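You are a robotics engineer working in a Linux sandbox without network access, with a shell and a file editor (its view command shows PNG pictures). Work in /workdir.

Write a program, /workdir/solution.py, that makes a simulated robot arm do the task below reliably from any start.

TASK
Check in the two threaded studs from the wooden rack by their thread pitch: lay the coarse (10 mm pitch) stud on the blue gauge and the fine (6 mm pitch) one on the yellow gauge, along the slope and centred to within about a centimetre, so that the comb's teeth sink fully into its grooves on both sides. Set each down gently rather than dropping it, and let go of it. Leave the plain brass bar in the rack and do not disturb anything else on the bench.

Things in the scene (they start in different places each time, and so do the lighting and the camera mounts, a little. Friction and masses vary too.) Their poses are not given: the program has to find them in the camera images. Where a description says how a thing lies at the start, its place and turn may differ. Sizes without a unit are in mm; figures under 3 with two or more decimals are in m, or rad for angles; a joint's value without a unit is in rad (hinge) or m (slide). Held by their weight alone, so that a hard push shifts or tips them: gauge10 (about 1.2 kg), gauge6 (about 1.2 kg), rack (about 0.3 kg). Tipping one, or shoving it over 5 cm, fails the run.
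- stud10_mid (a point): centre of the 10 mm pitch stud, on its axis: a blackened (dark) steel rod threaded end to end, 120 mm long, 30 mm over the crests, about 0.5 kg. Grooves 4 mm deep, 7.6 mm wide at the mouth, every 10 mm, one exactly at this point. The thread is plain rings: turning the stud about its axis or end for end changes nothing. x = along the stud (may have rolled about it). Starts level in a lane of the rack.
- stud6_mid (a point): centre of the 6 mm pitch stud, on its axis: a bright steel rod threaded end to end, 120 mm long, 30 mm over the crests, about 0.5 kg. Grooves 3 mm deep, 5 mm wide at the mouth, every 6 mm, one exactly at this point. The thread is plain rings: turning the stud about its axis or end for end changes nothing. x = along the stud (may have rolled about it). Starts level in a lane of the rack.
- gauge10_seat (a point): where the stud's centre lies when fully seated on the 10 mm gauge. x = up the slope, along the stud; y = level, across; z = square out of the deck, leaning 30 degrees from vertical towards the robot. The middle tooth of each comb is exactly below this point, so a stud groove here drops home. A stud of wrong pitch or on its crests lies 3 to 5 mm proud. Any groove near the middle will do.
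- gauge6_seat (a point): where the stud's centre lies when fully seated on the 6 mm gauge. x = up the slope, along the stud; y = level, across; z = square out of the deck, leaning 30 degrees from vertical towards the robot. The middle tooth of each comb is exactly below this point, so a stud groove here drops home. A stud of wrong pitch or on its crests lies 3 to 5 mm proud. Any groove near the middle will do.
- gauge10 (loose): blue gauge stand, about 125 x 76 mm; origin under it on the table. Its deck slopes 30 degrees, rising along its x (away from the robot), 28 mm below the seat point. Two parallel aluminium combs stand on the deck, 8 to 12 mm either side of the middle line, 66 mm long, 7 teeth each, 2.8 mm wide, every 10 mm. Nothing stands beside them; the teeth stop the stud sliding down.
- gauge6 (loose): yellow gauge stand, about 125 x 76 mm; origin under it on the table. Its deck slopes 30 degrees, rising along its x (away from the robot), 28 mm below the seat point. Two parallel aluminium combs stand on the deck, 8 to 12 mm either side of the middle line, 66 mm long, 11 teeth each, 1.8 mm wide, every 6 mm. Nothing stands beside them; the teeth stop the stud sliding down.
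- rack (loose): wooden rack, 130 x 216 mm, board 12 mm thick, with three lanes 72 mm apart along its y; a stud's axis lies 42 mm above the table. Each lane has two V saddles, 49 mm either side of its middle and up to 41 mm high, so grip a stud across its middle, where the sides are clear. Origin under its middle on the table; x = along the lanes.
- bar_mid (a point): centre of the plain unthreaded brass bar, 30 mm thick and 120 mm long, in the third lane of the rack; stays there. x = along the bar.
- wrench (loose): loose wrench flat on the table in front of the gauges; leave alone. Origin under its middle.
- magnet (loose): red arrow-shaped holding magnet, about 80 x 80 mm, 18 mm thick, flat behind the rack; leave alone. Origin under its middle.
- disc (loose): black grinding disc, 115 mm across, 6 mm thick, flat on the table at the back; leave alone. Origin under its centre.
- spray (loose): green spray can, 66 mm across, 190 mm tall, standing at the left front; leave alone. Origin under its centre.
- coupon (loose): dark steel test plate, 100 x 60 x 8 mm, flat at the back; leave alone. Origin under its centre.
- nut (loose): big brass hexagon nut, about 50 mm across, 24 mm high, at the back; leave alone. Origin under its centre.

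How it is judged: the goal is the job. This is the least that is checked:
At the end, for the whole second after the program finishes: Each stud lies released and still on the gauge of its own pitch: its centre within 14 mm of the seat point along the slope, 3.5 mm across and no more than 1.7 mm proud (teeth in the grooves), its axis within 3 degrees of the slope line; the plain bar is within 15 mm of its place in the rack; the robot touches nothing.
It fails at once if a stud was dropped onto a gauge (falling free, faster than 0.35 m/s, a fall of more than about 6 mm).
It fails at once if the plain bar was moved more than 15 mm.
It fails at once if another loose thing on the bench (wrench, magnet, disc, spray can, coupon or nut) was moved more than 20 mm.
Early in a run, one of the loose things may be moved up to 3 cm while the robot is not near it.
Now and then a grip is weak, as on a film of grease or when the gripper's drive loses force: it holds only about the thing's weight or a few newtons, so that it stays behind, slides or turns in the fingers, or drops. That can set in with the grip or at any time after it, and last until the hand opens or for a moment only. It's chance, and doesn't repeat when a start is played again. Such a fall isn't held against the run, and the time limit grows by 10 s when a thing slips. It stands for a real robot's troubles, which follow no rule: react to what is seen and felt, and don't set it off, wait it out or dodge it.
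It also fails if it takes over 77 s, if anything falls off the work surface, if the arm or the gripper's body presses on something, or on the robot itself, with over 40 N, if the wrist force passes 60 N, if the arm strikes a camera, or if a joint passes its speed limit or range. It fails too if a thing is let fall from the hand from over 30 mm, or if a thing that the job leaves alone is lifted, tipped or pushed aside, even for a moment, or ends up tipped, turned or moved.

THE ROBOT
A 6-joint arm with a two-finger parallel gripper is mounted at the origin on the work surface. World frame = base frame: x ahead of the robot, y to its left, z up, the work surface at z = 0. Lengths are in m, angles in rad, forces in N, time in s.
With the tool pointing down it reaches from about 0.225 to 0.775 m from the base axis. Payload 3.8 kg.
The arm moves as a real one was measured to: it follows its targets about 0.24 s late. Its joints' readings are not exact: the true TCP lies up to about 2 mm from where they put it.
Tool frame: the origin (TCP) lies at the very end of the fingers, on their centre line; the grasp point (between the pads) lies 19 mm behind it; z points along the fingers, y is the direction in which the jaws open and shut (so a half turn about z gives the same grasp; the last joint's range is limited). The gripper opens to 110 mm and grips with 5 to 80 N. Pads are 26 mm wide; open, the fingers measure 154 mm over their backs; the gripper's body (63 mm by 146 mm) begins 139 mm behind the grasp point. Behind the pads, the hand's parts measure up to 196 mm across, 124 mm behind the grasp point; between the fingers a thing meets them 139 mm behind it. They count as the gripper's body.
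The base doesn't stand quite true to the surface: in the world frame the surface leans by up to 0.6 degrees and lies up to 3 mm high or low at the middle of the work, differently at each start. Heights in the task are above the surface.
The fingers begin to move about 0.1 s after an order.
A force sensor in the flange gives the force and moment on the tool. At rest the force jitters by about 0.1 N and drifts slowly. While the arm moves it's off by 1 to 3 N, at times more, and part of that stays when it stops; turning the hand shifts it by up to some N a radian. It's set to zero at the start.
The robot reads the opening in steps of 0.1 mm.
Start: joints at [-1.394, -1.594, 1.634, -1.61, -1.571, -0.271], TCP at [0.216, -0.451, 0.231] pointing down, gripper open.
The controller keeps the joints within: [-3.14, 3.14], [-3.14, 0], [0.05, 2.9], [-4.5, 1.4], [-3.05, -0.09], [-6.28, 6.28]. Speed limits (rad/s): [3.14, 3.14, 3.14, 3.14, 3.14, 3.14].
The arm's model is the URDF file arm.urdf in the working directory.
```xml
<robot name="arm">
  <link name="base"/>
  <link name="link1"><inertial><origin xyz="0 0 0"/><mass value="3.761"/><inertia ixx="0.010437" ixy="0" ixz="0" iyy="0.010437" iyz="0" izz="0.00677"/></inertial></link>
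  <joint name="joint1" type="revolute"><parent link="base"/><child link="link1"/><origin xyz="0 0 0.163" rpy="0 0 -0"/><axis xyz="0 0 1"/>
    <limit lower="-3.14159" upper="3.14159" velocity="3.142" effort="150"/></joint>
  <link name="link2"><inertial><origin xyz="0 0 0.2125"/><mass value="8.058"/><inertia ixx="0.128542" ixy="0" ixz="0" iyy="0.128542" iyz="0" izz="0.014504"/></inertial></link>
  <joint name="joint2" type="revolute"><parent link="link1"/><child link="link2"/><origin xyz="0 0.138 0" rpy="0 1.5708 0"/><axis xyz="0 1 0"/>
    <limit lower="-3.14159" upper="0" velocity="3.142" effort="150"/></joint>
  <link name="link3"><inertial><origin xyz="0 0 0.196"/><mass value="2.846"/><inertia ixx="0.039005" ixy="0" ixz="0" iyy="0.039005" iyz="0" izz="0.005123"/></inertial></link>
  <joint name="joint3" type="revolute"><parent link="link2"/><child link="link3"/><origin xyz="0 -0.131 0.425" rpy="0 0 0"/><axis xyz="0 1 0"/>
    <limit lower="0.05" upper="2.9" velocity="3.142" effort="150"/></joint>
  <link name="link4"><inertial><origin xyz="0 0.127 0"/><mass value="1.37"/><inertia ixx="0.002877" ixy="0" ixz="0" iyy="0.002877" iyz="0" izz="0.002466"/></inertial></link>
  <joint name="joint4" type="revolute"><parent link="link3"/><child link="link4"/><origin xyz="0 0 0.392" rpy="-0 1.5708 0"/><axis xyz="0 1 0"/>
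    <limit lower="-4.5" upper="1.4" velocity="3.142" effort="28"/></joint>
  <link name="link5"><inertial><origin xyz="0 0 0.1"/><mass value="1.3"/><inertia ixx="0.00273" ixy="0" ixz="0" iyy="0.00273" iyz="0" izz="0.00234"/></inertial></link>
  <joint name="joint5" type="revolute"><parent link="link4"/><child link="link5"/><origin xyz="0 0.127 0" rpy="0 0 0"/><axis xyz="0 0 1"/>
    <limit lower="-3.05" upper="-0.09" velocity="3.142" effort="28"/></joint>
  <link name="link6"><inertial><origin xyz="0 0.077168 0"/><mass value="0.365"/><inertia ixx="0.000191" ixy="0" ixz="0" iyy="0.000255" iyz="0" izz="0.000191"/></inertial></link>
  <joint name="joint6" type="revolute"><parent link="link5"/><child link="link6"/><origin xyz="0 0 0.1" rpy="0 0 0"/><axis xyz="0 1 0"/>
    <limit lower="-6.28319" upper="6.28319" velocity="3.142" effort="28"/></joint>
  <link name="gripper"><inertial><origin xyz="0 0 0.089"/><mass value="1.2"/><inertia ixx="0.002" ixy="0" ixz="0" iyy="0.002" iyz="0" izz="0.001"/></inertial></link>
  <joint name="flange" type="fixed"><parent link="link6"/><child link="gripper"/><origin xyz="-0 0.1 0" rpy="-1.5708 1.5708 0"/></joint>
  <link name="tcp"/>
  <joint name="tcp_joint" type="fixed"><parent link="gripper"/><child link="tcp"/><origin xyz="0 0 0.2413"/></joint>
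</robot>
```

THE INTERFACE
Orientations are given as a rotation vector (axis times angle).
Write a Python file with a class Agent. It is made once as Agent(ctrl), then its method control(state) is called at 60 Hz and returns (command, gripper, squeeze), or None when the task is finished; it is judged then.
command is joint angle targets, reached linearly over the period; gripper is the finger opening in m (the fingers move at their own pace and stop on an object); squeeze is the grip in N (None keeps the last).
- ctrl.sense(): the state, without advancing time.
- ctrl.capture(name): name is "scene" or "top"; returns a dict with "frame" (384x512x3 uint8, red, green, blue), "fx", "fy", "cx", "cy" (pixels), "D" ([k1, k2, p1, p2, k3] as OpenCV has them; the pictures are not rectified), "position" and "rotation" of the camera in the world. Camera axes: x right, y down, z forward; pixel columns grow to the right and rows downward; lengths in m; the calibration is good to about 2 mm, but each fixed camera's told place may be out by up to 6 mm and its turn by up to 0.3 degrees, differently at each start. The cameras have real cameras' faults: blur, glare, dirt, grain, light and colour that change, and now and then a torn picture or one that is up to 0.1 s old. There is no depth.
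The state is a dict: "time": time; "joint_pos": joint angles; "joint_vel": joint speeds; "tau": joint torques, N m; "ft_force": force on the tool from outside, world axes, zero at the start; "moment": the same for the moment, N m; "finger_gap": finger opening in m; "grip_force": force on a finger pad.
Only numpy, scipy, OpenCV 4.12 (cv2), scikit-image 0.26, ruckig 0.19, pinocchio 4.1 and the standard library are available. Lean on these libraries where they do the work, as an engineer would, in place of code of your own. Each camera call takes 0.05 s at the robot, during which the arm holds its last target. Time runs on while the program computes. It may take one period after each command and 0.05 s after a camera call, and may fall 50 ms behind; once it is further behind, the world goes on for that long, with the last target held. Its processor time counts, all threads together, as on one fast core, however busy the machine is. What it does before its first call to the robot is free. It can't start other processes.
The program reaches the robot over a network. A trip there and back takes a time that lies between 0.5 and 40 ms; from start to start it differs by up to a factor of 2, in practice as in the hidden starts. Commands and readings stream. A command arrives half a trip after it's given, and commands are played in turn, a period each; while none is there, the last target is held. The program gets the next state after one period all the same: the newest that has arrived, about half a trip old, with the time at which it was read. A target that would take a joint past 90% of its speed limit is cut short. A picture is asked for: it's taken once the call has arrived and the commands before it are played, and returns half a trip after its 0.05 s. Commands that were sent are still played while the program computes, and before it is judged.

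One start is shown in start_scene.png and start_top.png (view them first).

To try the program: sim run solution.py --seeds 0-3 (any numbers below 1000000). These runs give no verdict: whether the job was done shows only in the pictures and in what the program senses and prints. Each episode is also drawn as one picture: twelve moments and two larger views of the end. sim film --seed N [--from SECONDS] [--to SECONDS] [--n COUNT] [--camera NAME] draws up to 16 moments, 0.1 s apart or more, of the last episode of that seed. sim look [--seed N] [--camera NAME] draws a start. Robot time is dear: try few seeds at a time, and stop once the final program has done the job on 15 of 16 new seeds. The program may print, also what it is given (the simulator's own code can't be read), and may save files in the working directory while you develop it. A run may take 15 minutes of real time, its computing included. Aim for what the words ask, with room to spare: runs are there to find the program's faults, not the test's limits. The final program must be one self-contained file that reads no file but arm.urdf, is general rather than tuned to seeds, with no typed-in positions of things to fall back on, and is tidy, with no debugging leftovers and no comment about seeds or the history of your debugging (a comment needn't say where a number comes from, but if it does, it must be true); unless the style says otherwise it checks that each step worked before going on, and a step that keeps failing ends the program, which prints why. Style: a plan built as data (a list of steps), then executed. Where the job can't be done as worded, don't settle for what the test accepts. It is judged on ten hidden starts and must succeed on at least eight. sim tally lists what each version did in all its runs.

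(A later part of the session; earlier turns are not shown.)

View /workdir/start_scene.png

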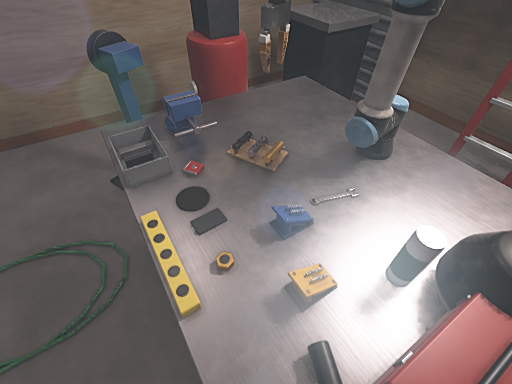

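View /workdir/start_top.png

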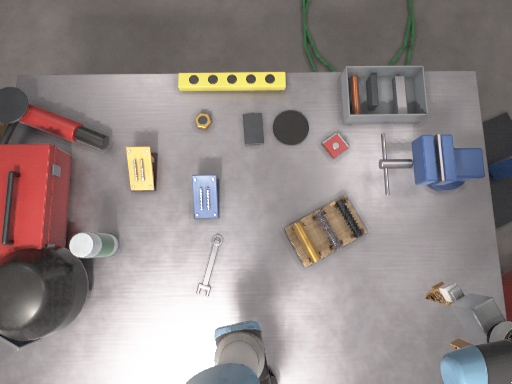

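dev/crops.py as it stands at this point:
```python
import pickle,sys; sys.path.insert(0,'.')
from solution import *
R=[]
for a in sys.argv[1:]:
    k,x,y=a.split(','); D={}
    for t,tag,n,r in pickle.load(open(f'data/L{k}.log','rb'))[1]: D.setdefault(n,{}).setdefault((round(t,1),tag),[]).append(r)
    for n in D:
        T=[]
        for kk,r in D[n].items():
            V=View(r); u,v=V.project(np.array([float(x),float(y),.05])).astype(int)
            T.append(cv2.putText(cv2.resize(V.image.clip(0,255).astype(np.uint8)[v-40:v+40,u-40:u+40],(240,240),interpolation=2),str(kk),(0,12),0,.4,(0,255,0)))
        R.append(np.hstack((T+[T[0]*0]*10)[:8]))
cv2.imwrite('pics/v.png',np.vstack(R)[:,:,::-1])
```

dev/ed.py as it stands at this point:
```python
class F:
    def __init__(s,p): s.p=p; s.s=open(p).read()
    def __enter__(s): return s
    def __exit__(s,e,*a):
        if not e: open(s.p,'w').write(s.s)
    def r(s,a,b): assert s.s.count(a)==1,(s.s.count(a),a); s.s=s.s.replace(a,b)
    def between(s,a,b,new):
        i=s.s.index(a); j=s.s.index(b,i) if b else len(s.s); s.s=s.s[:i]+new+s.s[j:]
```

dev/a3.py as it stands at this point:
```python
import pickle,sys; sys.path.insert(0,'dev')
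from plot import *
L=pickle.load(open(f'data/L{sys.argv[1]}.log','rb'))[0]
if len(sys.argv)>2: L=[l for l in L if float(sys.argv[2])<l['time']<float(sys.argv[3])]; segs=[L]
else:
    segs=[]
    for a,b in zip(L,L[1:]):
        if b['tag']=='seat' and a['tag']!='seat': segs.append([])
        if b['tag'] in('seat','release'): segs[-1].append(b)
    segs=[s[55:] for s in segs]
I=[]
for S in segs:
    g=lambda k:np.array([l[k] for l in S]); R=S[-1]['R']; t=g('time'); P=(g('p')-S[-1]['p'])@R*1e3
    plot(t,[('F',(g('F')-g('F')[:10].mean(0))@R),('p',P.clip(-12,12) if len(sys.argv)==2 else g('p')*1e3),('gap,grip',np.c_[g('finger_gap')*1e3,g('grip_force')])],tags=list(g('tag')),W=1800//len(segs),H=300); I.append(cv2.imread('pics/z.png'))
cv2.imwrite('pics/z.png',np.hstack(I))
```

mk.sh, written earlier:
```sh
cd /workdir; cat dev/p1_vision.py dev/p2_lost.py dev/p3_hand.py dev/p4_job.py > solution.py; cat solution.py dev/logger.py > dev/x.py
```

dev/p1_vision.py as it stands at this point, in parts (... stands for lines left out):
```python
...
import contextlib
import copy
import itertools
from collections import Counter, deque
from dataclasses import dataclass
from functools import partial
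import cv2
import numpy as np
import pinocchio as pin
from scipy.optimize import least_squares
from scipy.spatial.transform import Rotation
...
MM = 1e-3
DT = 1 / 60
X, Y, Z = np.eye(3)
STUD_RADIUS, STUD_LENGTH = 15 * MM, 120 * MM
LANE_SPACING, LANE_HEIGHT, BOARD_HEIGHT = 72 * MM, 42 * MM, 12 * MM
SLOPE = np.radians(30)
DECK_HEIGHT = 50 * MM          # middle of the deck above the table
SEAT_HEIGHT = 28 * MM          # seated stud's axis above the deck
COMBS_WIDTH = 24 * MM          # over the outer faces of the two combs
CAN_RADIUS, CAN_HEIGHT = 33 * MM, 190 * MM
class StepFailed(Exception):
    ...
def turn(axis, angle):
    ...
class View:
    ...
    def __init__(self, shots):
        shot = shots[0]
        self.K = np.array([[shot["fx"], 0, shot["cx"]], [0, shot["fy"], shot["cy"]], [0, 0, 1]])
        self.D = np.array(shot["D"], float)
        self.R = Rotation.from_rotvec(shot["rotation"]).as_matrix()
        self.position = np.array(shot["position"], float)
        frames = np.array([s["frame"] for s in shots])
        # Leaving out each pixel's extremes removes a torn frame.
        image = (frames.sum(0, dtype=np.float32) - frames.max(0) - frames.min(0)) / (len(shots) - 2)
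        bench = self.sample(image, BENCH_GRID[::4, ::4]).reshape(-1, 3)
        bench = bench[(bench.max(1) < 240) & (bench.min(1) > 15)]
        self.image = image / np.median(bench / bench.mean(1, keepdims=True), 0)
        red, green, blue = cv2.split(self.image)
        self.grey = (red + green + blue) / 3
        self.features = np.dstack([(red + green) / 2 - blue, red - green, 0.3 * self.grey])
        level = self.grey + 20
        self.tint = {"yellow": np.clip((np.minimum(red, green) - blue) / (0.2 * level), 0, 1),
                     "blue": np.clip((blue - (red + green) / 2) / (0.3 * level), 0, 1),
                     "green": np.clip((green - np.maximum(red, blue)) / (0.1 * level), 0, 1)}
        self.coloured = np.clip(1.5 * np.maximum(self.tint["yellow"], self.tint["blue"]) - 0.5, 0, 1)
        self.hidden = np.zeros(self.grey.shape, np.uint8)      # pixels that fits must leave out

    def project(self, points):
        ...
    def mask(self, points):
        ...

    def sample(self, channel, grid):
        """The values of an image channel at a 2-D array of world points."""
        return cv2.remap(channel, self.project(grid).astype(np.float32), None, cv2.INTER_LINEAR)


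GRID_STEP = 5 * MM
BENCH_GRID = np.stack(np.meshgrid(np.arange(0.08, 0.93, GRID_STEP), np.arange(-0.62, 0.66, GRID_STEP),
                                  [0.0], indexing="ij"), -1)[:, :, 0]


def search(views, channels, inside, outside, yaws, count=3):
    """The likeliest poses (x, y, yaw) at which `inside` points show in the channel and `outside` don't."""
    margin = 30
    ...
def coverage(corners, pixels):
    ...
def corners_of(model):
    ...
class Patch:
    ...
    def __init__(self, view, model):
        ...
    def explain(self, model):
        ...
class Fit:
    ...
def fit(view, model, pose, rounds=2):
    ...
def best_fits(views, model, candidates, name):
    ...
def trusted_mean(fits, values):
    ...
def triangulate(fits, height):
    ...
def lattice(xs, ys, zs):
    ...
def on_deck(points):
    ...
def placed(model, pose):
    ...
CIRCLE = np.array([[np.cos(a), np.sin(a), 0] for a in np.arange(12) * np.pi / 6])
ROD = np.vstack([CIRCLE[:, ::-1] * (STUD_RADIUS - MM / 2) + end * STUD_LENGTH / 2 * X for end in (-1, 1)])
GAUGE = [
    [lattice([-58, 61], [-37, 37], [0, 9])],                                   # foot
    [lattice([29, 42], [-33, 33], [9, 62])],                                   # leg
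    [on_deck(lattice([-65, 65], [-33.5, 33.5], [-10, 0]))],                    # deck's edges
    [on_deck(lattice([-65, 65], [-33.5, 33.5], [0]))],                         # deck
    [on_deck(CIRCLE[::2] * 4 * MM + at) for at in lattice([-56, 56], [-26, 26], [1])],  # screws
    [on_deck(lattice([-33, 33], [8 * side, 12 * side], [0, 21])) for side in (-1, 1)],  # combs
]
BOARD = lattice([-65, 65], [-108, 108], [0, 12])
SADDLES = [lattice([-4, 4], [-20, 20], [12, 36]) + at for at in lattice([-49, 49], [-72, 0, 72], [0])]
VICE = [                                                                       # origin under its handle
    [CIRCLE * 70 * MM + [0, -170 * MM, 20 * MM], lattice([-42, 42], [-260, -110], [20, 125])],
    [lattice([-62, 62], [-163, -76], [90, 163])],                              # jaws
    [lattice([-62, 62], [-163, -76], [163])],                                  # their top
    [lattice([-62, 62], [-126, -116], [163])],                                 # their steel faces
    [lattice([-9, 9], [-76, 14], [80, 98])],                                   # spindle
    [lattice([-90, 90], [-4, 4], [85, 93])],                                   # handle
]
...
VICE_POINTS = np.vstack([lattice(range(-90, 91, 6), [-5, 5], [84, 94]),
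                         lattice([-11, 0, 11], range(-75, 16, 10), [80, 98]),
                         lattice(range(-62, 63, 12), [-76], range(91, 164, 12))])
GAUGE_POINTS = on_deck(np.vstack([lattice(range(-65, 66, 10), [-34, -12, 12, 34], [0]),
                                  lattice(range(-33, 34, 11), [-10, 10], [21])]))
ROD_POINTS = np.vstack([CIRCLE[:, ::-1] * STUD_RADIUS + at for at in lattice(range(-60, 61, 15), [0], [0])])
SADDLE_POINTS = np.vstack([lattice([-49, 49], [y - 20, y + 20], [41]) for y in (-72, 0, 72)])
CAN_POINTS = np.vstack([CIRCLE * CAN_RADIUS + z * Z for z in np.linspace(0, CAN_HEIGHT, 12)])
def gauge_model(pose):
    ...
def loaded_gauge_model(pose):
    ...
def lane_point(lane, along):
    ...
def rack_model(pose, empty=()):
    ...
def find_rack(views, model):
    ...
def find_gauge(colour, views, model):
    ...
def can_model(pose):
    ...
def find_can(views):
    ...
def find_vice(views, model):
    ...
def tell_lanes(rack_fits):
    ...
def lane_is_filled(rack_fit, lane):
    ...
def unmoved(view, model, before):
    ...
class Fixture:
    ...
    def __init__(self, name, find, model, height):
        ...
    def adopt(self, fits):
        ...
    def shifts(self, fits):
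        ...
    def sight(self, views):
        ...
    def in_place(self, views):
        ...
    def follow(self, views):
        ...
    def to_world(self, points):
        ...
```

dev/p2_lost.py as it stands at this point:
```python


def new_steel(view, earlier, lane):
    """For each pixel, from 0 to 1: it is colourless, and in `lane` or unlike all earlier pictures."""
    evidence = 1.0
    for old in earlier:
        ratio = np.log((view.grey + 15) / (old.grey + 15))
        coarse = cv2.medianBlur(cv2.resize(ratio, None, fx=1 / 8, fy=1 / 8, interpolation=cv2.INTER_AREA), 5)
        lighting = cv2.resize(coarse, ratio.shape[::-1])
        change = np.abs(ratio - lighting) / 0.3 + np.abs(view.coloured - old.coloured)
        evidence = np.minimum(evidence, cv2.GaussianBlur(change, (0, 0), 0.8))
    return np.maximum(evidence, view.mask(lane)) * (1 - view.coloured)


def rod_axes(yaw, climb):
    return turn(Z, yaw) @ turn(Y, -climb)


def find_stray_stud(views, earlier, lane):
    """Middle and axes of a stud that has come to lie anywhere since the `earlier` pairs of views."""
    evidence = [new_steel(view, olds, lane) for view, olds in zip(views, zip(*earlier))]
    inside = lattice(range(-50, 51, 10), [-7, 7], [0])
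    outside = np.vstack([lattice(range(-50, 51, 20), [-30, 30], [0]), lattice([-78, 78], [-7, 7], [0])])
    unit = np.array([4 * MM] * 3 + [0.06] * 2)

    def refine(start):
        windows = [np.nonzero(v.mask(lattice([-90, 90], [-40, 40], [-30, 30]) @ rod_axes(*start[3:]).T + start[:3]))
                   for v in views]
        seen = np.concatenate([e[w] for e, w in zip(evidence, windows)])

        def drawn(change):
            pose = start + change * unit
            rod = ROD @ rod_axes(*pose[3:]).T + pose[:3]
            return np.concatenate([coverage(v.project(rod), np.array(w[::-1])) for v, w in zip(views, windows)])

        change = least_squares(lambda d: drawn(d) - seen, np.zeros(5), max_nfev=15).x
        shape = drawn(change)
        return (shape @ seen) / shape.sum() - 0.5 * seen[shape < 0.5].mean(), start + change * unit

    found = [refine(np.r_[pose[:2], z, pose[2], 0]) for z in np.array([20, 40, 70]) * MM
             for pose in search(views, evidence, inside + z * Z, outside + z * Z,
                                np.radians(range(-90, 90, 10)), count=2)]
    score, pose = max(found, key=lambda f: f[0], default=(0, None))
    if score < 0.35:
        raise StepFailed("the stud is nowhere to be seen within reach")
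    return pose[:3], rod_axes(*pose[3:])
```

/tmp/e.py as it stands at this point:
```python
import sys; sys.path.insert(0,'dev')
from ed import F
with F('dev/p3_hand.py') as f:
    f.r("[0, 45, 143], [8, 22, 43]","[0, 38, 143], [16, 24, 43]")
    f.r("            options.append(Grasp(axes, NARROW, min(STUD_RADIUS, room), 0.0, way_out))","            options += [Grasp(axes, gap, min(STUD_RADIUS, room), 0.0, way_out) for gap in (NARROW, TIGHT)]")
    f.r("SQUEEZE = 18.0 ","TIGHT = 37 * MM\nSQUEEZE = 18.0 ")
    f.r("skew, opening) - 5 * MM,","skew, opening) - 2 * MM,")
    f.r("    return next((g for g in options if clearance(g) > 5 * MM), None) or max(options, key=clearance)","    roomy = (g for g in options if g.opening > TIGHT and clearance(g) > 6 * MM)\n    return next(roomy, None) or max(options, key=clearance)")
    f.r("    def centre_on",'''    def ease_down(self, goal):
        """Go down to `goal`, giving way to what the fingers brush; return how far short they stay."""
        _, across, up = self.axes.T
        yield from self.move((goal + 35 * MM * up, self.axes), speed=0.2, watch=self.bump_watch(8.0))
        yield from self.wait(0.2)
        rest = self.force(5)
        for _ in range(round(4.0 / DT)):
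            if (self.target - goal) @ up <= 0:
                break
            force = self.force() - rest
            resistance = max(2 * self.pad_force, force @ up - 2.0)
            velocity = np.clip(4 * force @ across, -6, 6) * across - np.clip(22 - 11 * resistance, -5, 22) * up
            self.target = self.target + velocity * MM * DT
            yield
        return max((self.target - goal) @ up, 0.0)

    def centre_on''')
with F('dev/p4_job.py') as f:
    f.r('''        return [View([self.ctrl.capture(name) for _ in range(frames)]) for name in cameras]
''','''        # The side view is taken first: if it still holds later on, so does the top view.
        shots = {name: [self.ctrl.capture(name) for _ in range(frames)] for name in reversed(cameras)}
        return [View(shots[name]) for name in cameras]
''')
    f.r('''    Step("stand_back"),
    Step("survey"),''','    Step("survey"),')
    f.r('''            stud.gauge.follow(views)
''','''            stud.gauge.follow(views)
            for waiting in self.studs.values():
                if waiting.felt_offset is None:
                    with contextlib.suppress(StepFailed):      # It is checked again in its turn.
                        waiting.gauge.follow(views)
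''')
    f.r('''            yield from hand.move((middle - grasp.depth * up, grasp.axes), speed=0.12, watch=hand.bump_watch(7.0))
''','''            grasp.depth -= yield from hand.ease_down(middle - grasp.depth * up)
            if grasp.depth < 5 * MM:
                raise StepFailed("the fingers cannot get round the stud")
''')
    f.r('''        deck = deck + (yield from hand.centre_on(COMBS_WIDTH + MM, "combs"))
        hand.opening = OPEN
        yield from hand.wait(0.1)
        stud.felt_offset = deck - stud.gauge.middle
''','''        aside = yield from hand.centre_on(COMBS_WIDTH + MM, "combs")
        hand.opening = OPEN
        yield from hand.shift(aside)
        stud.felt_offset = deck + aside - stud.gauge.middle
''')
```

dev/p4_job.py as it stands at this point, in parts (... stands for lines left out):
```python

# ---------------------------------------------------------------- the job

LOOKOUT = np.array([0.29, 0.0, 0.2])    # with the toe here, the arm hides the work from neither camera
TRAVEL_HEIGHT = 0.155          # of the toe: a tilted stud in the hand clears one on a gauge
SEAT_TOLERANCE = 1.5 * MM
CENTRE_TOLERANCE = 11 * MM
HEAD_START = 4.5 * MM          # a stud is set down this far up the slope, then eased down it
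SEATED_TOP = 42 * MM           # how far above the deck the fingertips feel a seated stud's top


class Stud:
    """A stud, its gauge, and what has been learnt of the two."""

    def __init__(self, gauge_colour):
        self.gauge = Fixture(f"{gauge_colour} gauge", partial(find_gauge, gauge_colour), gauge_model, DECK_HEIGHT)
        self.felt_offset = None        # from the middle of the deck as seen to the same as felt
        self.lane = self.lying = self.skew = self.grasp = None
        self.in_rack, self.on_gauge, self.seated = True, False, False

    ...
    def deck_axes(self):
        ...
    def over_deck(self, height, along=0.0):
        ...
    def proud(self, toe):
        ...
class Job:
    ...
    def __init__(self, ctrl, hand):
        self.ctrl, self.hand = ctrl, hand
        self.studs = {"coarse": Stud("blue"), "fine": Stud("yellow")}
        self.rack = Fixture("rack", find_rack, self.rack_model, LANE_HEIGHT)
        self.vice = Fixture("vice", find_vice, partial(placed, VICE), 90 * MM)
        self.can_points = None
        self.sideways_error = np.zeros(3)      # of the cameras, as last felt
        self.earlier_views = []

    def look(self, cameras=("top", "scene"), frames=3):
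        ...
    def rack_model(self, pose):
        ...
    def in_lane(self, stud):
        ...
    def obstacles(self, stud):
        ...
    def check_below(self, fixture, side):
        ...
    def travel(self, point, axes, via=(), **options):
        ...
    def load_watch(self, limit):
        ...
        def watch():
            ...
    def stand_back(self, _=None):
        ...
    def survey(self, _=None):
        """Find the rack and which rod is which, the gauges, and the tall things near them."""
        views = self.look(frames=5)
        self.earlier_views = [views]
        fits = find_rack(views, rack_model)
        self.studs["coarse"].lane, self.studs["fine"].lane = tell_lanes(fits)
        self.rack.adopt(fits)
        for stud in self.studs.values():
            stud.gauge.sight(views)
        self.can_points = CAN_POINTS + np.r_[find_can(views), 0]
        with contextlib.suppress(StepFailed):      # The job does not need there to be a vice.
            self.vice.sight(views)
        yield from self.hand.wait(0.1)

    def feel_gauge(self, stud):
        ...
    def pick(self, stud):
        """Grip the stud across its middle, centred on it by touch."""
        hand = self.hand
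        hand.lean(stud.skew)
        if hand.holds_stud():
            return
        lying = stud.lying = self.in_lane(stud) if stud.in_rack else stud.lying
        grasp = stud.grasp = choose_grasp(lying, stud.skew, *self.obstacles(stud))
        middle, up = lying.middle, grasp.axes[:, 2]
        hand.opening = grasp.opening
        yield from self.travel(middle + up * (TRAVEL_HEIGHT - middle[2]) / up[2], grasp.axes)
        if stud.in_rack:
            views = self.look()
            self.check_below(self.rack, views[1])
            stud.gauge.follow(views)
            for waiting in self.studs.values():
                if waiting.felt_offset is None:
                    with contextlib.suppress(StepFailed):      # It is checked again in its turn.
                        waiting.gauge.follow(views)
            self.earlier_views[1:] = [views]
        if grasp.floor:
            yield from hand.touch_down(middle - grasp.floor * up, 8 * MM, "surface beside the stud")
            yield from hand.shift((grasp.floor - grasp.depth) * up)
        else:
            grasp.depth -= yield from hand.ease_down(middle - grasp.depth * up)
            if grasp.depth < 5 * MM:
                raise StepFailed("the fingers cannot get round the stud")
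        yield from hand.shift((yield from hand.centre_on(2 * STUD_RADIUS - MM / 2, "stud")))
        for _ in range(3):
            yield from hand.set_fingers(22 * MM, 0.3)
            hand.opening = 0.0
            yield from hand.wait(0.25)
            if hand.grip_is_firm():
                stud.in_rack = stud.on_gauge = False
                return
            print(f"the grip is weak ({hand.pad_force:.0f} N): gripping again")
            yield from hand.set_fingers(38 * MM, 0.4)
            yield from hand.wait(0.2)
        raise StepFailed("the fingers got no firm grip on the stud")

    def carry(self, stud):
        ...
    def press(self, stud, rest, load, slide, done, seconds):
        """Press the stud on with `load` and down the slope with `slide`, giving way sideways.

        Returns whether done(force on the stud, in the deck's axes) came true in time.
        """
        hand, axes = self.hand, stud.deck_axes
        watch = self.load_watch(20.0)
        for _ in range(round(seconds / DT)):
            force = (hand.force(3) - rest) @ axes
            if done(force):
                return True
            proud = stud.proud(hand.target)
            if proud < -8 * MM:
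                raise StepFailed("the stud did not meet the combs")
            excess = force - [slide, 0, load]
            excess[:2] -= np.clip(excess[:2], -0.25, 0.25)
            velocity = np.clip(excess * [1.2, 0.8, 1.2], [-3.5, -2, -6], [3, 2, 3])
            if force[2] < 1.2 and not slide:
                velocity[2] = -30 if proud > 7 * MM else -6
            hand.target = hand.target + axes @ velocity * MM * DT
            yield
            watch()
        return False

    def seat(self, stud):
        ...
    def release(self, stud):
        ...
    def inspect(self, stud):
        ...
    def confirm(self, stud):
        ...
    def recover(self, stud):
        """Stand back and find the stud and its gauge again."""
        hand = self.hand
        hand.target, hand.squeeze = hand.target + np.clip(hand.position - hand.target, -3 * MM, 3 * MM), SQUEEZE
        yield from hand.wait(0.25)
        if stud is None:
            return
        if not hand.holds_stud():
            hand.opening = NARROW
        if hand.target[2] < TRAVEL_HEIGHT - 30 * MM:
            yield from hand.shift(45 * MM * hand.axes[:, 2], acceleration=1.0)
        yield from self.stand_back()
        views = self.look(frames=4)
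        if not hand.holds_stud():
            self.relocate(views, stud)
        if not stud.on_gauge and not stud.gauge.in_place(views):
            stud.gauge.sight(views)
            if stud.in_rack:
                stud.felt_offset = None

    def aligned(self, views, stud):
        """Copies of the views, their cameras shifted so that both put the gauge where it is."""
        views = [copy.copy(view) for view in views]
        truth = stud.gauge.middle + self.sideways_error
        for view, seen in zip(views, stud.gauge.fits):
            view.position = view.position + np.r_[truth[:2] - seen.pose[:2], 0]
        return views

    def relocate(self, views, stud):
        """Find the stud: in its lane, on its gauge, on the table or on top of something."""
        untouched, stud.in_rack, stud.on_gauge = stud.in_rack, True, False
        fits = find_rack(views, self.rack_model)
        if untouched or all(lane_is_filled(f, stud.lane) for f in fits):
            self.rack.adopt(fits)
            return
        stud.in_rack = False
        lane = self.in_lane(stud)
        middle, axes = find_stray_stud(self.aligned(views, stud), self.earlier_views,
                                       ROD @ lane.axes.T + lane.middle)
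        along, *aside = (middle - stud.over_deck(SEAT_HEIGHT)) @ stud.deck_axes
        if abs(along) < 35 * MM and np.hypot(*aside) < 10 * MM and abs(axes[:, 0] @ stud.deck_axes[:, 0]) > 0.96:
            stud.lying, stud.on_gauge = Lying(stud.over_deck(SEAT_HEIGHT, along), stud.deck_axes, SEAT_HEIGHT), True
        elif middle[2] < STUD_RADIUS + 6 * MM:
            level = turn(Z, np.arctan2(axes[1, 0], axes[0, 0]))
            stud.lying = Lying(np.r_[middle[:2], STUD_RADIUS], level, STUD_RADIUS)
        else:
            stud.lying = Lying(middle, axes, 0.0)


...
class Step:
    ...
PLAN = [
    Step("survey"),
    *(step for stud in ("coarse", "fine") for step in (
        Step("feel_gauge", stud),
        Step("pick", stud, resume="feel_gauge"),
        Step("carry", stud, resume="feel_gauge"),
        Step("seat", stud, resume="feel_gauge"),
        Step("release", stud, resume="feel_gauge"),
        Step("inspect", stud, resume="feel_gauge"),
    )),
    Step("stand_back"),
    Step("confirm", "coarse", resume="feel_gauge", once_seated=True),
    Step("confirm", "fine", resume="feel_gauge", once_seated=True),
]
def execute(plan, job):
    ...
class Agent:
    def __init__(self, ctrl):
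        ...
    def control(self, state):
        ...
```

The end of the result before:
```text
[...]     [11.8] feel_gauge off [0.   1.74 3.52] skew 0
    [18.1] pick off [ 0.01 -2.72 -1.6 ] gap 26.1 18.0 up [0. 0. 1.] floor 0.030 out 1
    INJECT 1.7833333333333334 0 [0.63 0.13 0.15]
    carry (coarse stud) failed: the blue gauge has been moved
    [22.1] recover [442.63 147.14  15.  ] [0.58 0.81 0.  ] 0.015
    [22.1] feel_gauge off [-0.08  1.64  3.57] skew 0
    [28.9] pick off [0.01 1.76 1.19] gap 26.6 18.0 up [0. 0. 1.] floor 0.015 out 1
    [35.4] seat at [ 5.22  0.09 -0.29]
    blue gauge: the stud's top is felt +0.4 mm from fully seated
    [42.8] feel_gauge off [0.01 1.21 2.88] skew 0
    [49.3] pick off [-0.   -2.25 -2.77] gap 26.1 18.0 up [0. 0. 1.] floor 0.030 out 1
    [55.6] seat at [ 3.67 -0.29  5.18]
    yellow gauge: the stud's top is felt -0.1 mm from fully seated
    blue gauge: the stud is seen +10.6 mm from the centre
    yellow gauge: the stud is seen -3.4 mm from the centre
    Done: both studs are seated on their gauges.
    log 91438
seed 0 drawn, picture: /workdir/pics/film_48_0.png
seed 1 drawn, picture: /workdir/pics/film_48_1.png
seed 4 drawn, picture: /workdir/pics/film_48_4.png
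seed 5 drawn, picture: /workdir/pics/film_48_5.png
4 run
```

```bash
cd /workdir; cat >> dev/logger.py <<'E'
_fs=find_stray_stud
def find_stray_stud(views,earlier,lane):
    def pack(v): return dict(v.__dict__)
    _pk.dump(([pack(v) for v in views],[[pack(v) for v in e] for e in earlier],lane),open(f"/workdir/data/Y{_S['key']}_{int(_S['t'])}.st",'wb'))
    return _fs(views,earlier,lane)
E
python3 dev/crops.py 91438,.65,.18 91438,.44,.15 92062,.5,-.03
```

View /workdir/pics/v.png

View /workdir/pics/film_48_1.png

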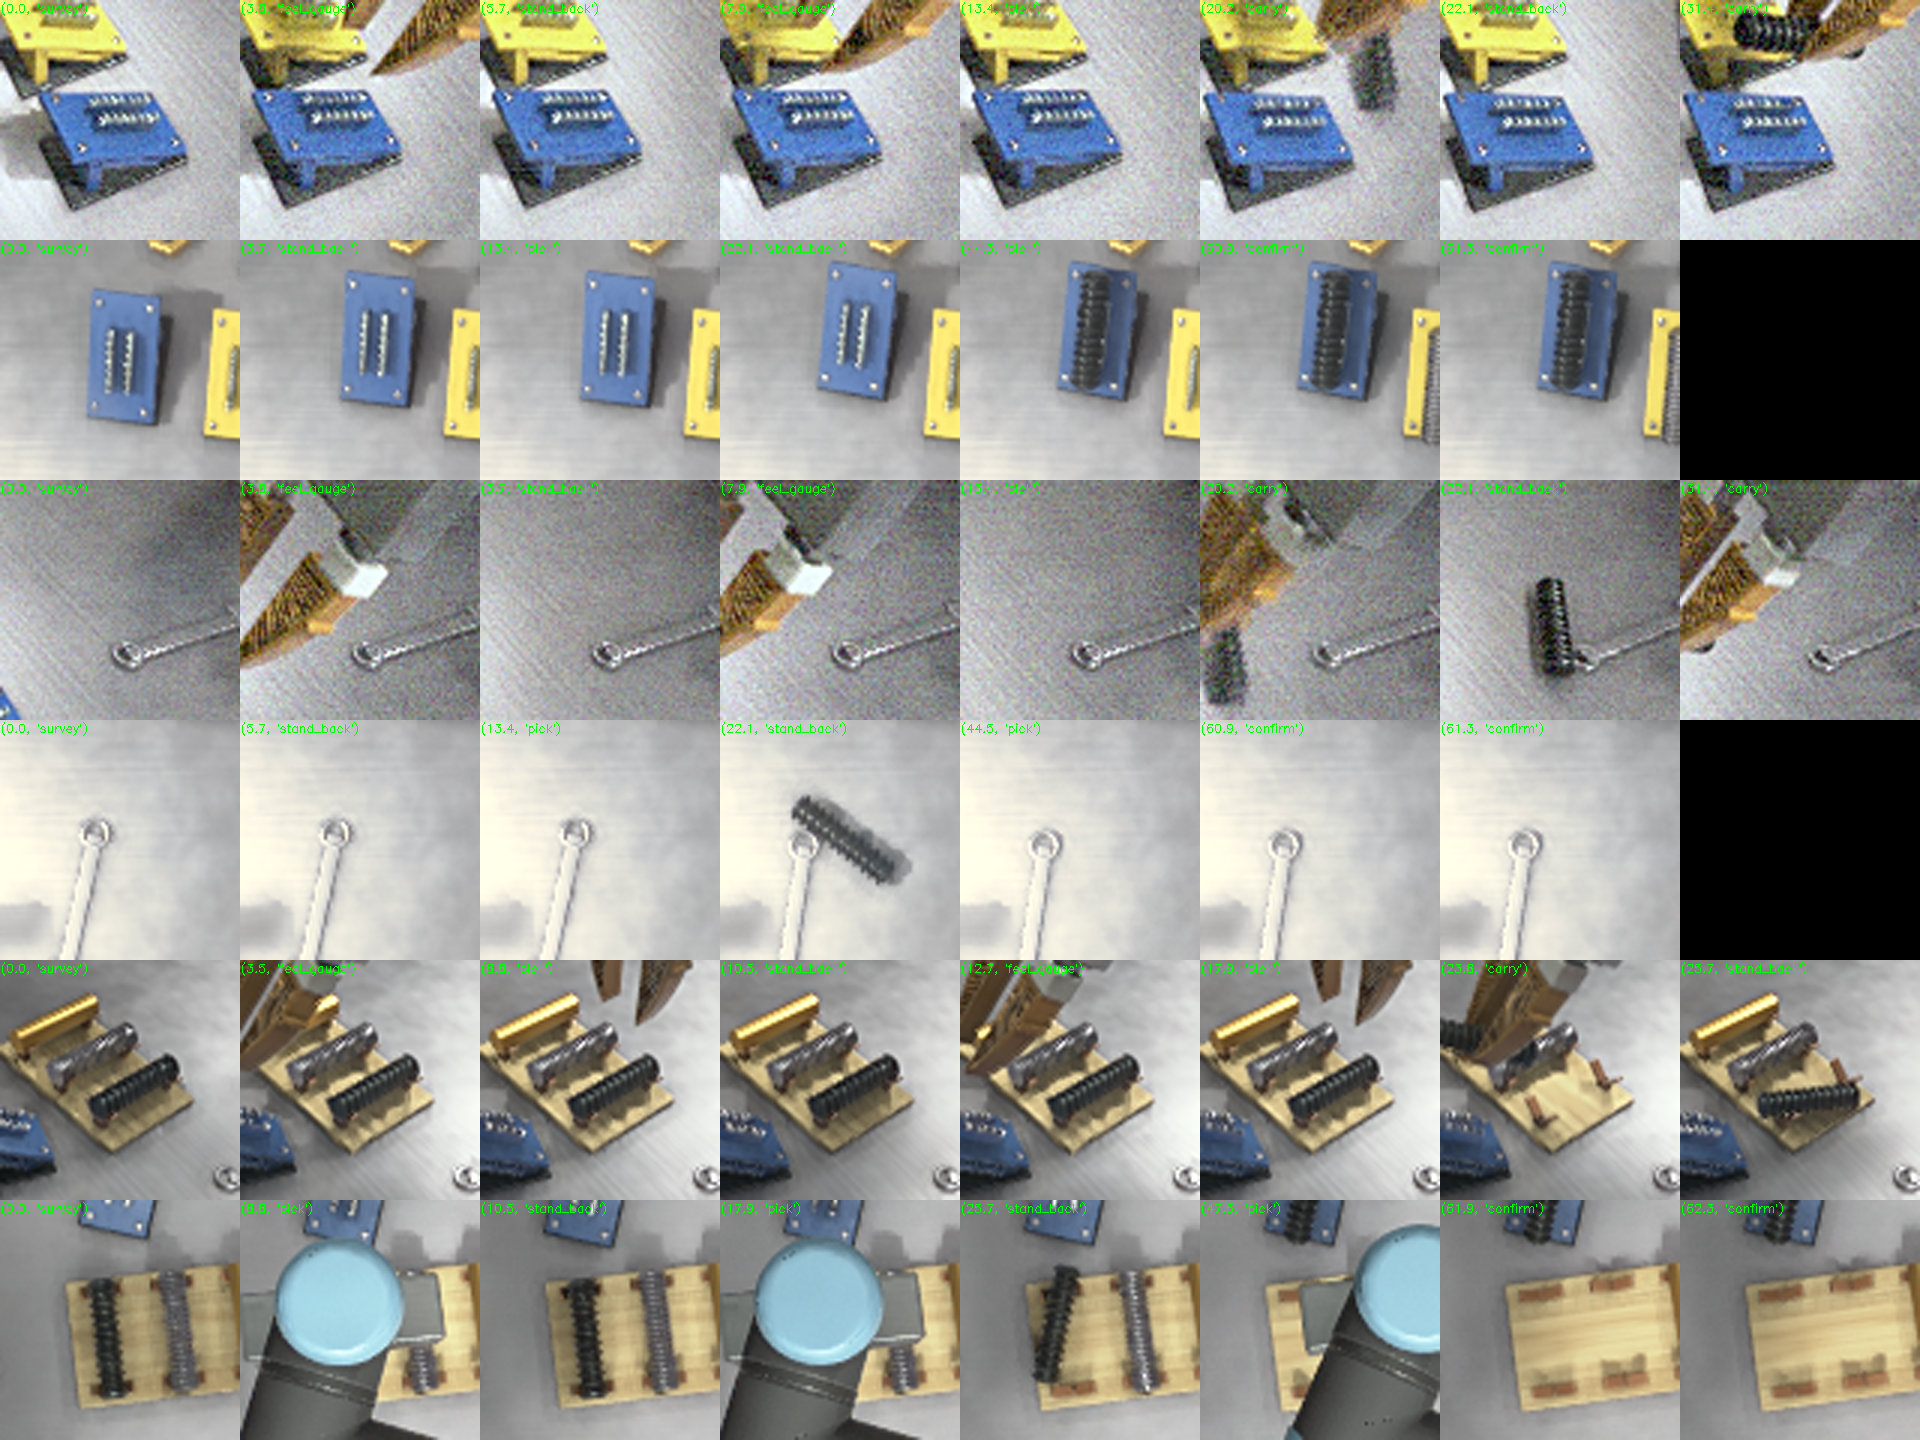

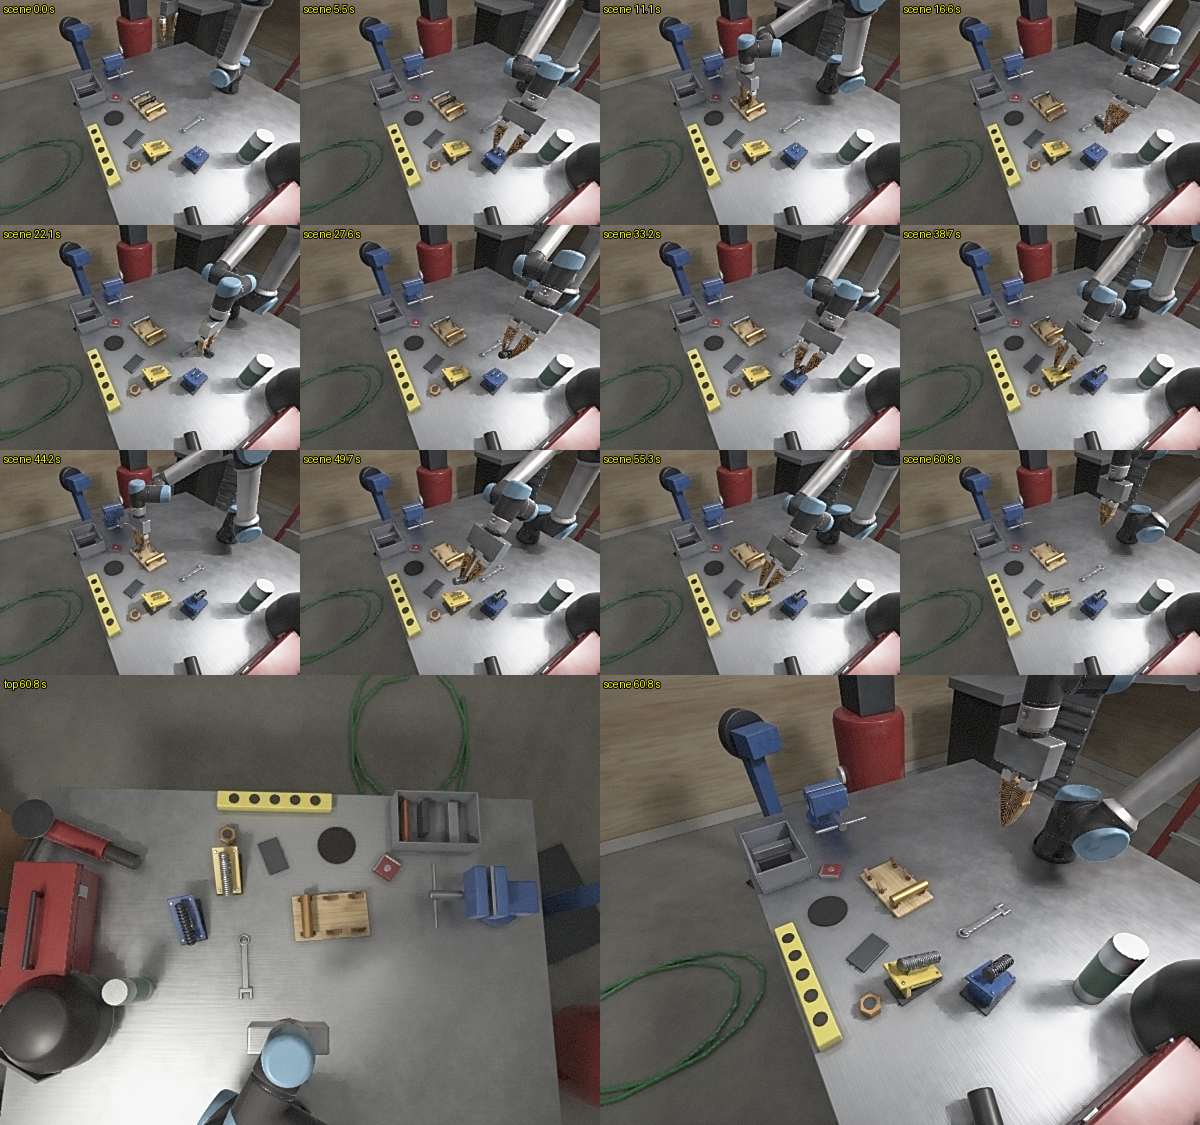

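```bash
cd /workdir; cat > /tmp/e.py <<'E'
import sys; sys.path.insert(0,'dev')
from ed import F
with F('dev/p1_vision.py') as f:
    f.r("np.arange(0.08, 0.93","np.arange(0.02, 0.93")
    f.r("# pixels that fits must leave out","# pixels to be left out")
with F('dev/p2_lost.py') as f:
    f.r("* (1 - view.coloured)","* (1 - view.coloured) * (1 - view.hidden)")
    f.r('''    if score < 0.35:
        raise StepFailed("the stud is nowhere to be seen within reach")
    return pose[:3], rod_axes(*pose[3:])''','''    return (pose[:3], rod_axes(*pose[3:])) if score > 0.35 else (None, None)''')
    f.r('"""Middle and axes of a stud that has come to lie anywhere since the `earlier` pairs of views."""','"""Middle and axes of a stud that was not there in the `earlier` pairs of views, if one is seen."""')
with F('dev/p3_hand.py') as f:
    f.r("    return next(roomy, None) or max(options, key=clearance)\n","""    grasp = next(roomy, None) or max(options, key=clearance)
    if clearance(grasp) < -15 * MM:
        raise StepFailed("there is no room for the hand beside the stud")
    return grasp
""")
with F('dev/p4_job.py') as f:
    f.r("HEAD_START = 4.5 * MM  ","HEAD_START = 6 * MM    ")
    f.r("        self.earlier_views = []\n","")
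    f.r("        self.can_points = None\n","        self.start = hand.target, hand.axes\n        self.can_points = None\n")
    f.r("        self.earlier_views = [views]\n","")
    f.r("            stud.gauge.sight(views)\n        self.can","            stud.gauge.sight(views)\n            stud.views_in_rack = [views]\n        self.can")
    f.r("self.earlier_views[1:]","stud.views_in_rack[1:]")
    f.r("        self.in_rack, self.on","        self.views_in_rack = []        # first and last pair of views before it was picked\n        self.in_rack, self.on")
    f.r("if proud < -8 * MM:","if proud < stud.grasp.depth - SEAT_HEIGHT + 2 * MM:      # the fingers are almost on the deck")
    f.r("            self.relocate(views, stud)","            views = yield from self.relocate(views, stud)")
    f.between("    def aligned","        along, *aside",'''    def spot(self, views, stud):
        """Look for the stud outside its lane, with both cameras shifted so that they agree on its gauge."""
        views = [copy.copy(view) for view in views]
        truth = stud.gauge.middle + self.sideways_error
        for view, seen in zip(views, stud.gauge.fits):
            view.position = view.position + np.r_[truth[:2] - seen.pose[:2], 0]
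            for other in self.studs.values():
                if other.seated:
                    view.hidden = view.mask(1.2 * ROD @ other.deck_axes.T + other.over_deck(SEAT_HEIGHT))
        lane = self.in_lane(stud)
        return find_stray_stud(views, stud.views_in_rack, ROD @ lane.axes.T + lane.middle)

    def relocate(self, views, stud):
        """Find the stud at rest: in its lane, on its gauge or elsewhere. Returns the latest views."""
        untouched, stud.in_rack, stud.on_gauge = stud.in_rack, True, False
        fits = find_rack(views, self.rack_model)
        if untouched or all(lane_is_filled(f, stud.lane) for f in fits):
            self.rack.adopt(fits)
            return views
        stud.in_rack, before = False, None
        for _ in range(8):
            middle, axes = self.spot(views, stud)
            if middle is not None and before is not None and np.linalg.norm(middle - before) < 3 * MM:
                break
            if middle is None or (middle[0] < LOOKOUT[0] + 0.08 and abs(middle[1]) < 0.2):
                yield from self.travel(*self.start)        # The arm may be hiding it.
            before, views = middle, self.look()
        else:
            raise StepFailed("the stud is not to be seen lying still within reach")
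''')
    f.r("            stud.lying = Lying(middle, axes, 0.0)\n","            stud.lying = Lying(middle, axes, 0.0)\n        return views\n")
E
python3 /tmp/e.py; sh dev/mk.sh; python3 dev/a3.py 90384 14 20
cat > dev/inject.py <<'E'

_B=Agent
class Agent(_B):
    n=0; k=0; cnt=0
    def control(s,st):
        r=super().control(st)
        if r is None: return r
        s.n=s.n+1 if _S['tag'] in('carry','seat') else 0
        if s.n==int(WHEN*60) and not s.cnt and _S['job'].studs['coarse'].seated: s.k=9; s.cnt=1; print('INJECT',WHEN,s.hand.position)
        if s.k: s.k-=1; return r[0],.036,r[2]
        return r
E
for a in "6 0.25" "11 1.3" "13 3.4" "54 0.9"; do set -- $a; (cat dev/x.py; echo WHEN=$2; cat dev/inject.py) > dev/xi$1.py; sim run dev/xi$1.py --seeds $1; done
```

View /workdir/pics/z.png

```text
seed 6: ran (66.46 s, 1.76 s of it while the program computed)
  peaks (forces smoothed over 0.04 s; joint_speed as a share of its limit): {'wrist_N': 6.67, 'joint_speed': 0.6}
  printed:
    [7.2] feel_gauge off [-0.    1.58  4.85] skew 0
    [8.9] pick off [  0.02   0.44 131.26] gap 48.0 0.0 up [0. 0. 1.] floor 0.030 out 1
    pick (coarse stud) failed: the blue gauge has been moved
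    [11.0] recover [ 396.7  -309.05   42.66] [ 0.89 -0.45  0.  ] 0.030000000000000002
    [16.8] feel_gauge off [-0.    1.41  5.02] skew 0
    [22.8] pick off [-0.01  1.03  3.5 ] gap 26.3 18.3 up [0. 0. 1.] floor 0.030 out 1
    [28.8] seat at [ 5.4   0.01 -0.49]
    blue gauge: the stud's top is felt +0.0 mm from fully seated
    [36.7] feel_gauge off [0.01 1.67 4.31] skew 0
    [43.3] pick off [0.01 0.79 3.49] gap 26.1 18.0 up [0. 0. 1.] floor 0.030 out 1
    INJECT 0.25 [ 0.36 -0.37  0.03]
    carry (fine stud) failed: the stud slipped from the fingers
    [46.0] recover [ 363.05 -373.42   42.66] [ 0.89 -0.45  0.  ] 0.030000000000000002
    [46.0] feel_gauge off [0.01 1.67 4.31] skew 0
    [52.3] pick off [-0.02  1.51  3.49] gap 26.2 18.2 up [0. 0. 1.] floor 0.030 out 1
    [59.7] seat at [ 1.97  0.02 -0.66]
    yellow gauge: the stud's top is felt -0.1 mm from fully seated
    blue gauge: the stud is seen +0.5 mm from the centre
    yellow gauge: the stud is seen -7.0 mm from the centre
    Done: both studs are seated on their gauges.
    log 90891
seed 6 drawn, picture: /workdir/pics/film_49_6.png
1 run
seed 11: stopped at 87.00 s: out of time (87.0 s, 4.98 s of it while the program computed)
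  peaks (forces smoothed over 0.04 s; joint_speed as a share of its limit): {'wrist_N': 16.97, 'joint_speed': 0.71}
  printed:
    feel_gauge (coarse stud) failed: the blue gauge has been moved
    [5.1] recover [ 496.81 -335.16   41.76] [ 0.94 -0.35  0.  ] 0.030000000000000002
    [11.1] feel_gauge off [ 0.01  3.84 -0.31] skew 0
    [17.8] pick off [ 0.09 -0.16 -0.92] gap 23.8 18.6 up [0. 0. 1.] floor 0.030 out 1
    carry (coarse stud) failed: the stud slipped from the fingers
    [20.4] recover [ 497.26 -331.22   41.76] [ 0.94 -0.35  0.  ] 0.030000000000000002
    [20.4] feel_gauge off [ 0.01  3.84 -0.31] skew 0
    [27.4] pick off [ 0.06 -0.25 -1.1 ] gap 24.0 17.5 up [0. 0. 1.] floor 0.030 out 1
    [34.4] seat at [ 2.33 -0.05 -0.56]
    blue gauge: the stud's top is felt -0.1 mm from fully seated
    [42.4] feel_gauge off [ 0.01  3.94 -2.83] skew 18
    [49.6] pick off [ 0.01 -0.05 -2.28] gap 24.4 17.6 up [0. 0. 1.] floor 0.030 out 1
    INJECT 1.3 [ 0.52 -0.18  0.15]
    carry (fine stud) failed: the stud slipped from the fingers
    [52.3] recover [549.46  65.61  15.  ] [ 0.98 -0.22  0.  ] 0.015
    [52.3] feel_gauge off [ 0.01  3.94 -2.83] skew 18
    [55.7] pick off [ 0.23 -9.46 59.37] gap 42.0 3.7 up [-0.04 -0.17  0.98] floor 0.000 out 3
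    pick (fine stud) failed: the hand met something on its way
    [57.8] recover [551.92  71.73  15.  ] [ 0.93 -0.36  0.  ] 0.015
    [57.8] feel_gauge off [ 0.01  3.94 -2.83] skew 18
    [62.8] pick off [ 0.02 10.73 67.51] gap 42.0 11.1 up [0.06 0.16 0.98] floor 0.000 out 1
    pick (fine stud) failed: the hand met something on its way
    [64.9] recover [552.65  70.34  15.  ] [ 0.94 -0.35  0.  ] 0.015
    [64.9] feel_gauge off [ 0.01  3.94 -2.83] skew 18
    [76.5] pick off [ -0.01 -18.25   2.97] gap 22.3 17.4 up [0.06 0.16 0.98] floor 0.000 out 1
    [82.8] seat at [5.7  0.76 7.28]
    yellow gauge: the stud's top is felt +0.0 mm from fully seated
seed 11 drawn, picture: /workdir/pics/film_50_11.png
1 run
seed 13: ran (51.35 s, 1.04 s of it while the program computed)
  peaks (forces smoothed over 0.04 s; joint_speed as a share of its limit): {'wrist_N': 7.57, 'joint_speed': 0.74}
  printed:
    [7.8] feel_gauge off [ 0.01 -2.45  2.7 ] skew 6
    [14.7] pick off [ 0.06 -2.02 -1.45] gap 26.2 17.9 up [0. 0. 1.] floor 0.030 out 1
    [22.6] seat at [0.5  0.   0.83]
    blue gauge: the stud's top is felt -0.6 mm from fully seated
    [30.6] feel_gauge off [ 0.01 -2.99  1.88] skew 0
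    [36.8] pick off [ 0.06 -1.26 -0.95] gap 24.4 17.4 up [0. 0. 1.] floor 0.030 out 1
    INJECT 3.4 [0.62 0.11 0.08]
    [43.9] seat at [ 9.47 -0.24  6.65]
    yellow gauge: the stud's top is felt +0.0 mm from fully seated
    blue gauge: the stud is seen +1.2 mm from the centre
    yellow gauge: the stud is seen -2.1 mm from the centre
    Done: both studs are seated on their gauges.
    log 87827
seed 13 drawn, picture: /workdir/pics/film_51_13.png
1 run
seed 54: ran (58.27 s, 1.8 s of it while the program computed)
  peaks (forces smoothed over 0.04 s; joint_speed as a share of its limit): {'wrist_N': 6.76, 'joint_speed': 0.58}
  printed:
    [7.6] feel_gauge off [0.01 3.23 3.19] skew 0
    [14.1] pick off [ 0.01 -1.53 -1.14] gap 26.2 18.0 up [0. 0. 1.] floor 0.030 out 1
    [20.5] seat at [ 2.75 -0.08  2.86]
    blue gauge: the stud's top is felt -0.3 mm from fully seated
    [29.1] feel_gauge off [0.   2.91 2.75] skew 0
    [35.4] pick off [-0.01 -1.55 -1.31] gap 24.3 17.7 up [0. 0. 1.] floor 0.030 out 1
    INJECT 0.9 [ 0.53 -0.18  0.15]
    carry (fine stud) failed: the stud slipped from the fingers
    [38.0] recover [ 555.98 -124.85   37.02] [ 0.88 -0.47 -0.01] 0.0
    [38.0] feel_gauge off [0.   2.91 2.75] skew 0
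    [45.0] pick off [-0.01  1.83 -0.19] gap 24.1 18.0 up [ 0.01 -0.01  1.  ] floor 0.000 out 1
    [51.7] seat at [ 5.53 -0.37 -5.29]
    yellow gauge: the stud's top is felt +0.2 mm from fully seated
    blue gauge: the stud is seen -1.1 mm from the centre
    yellow gauge: the stud is seen +4.8 mm from the centre
    Done: both studs are seated on their gauges.
    log 90297
seed 54 drawn, picture: /workdir/pics/film_52_54.png
1 run
```

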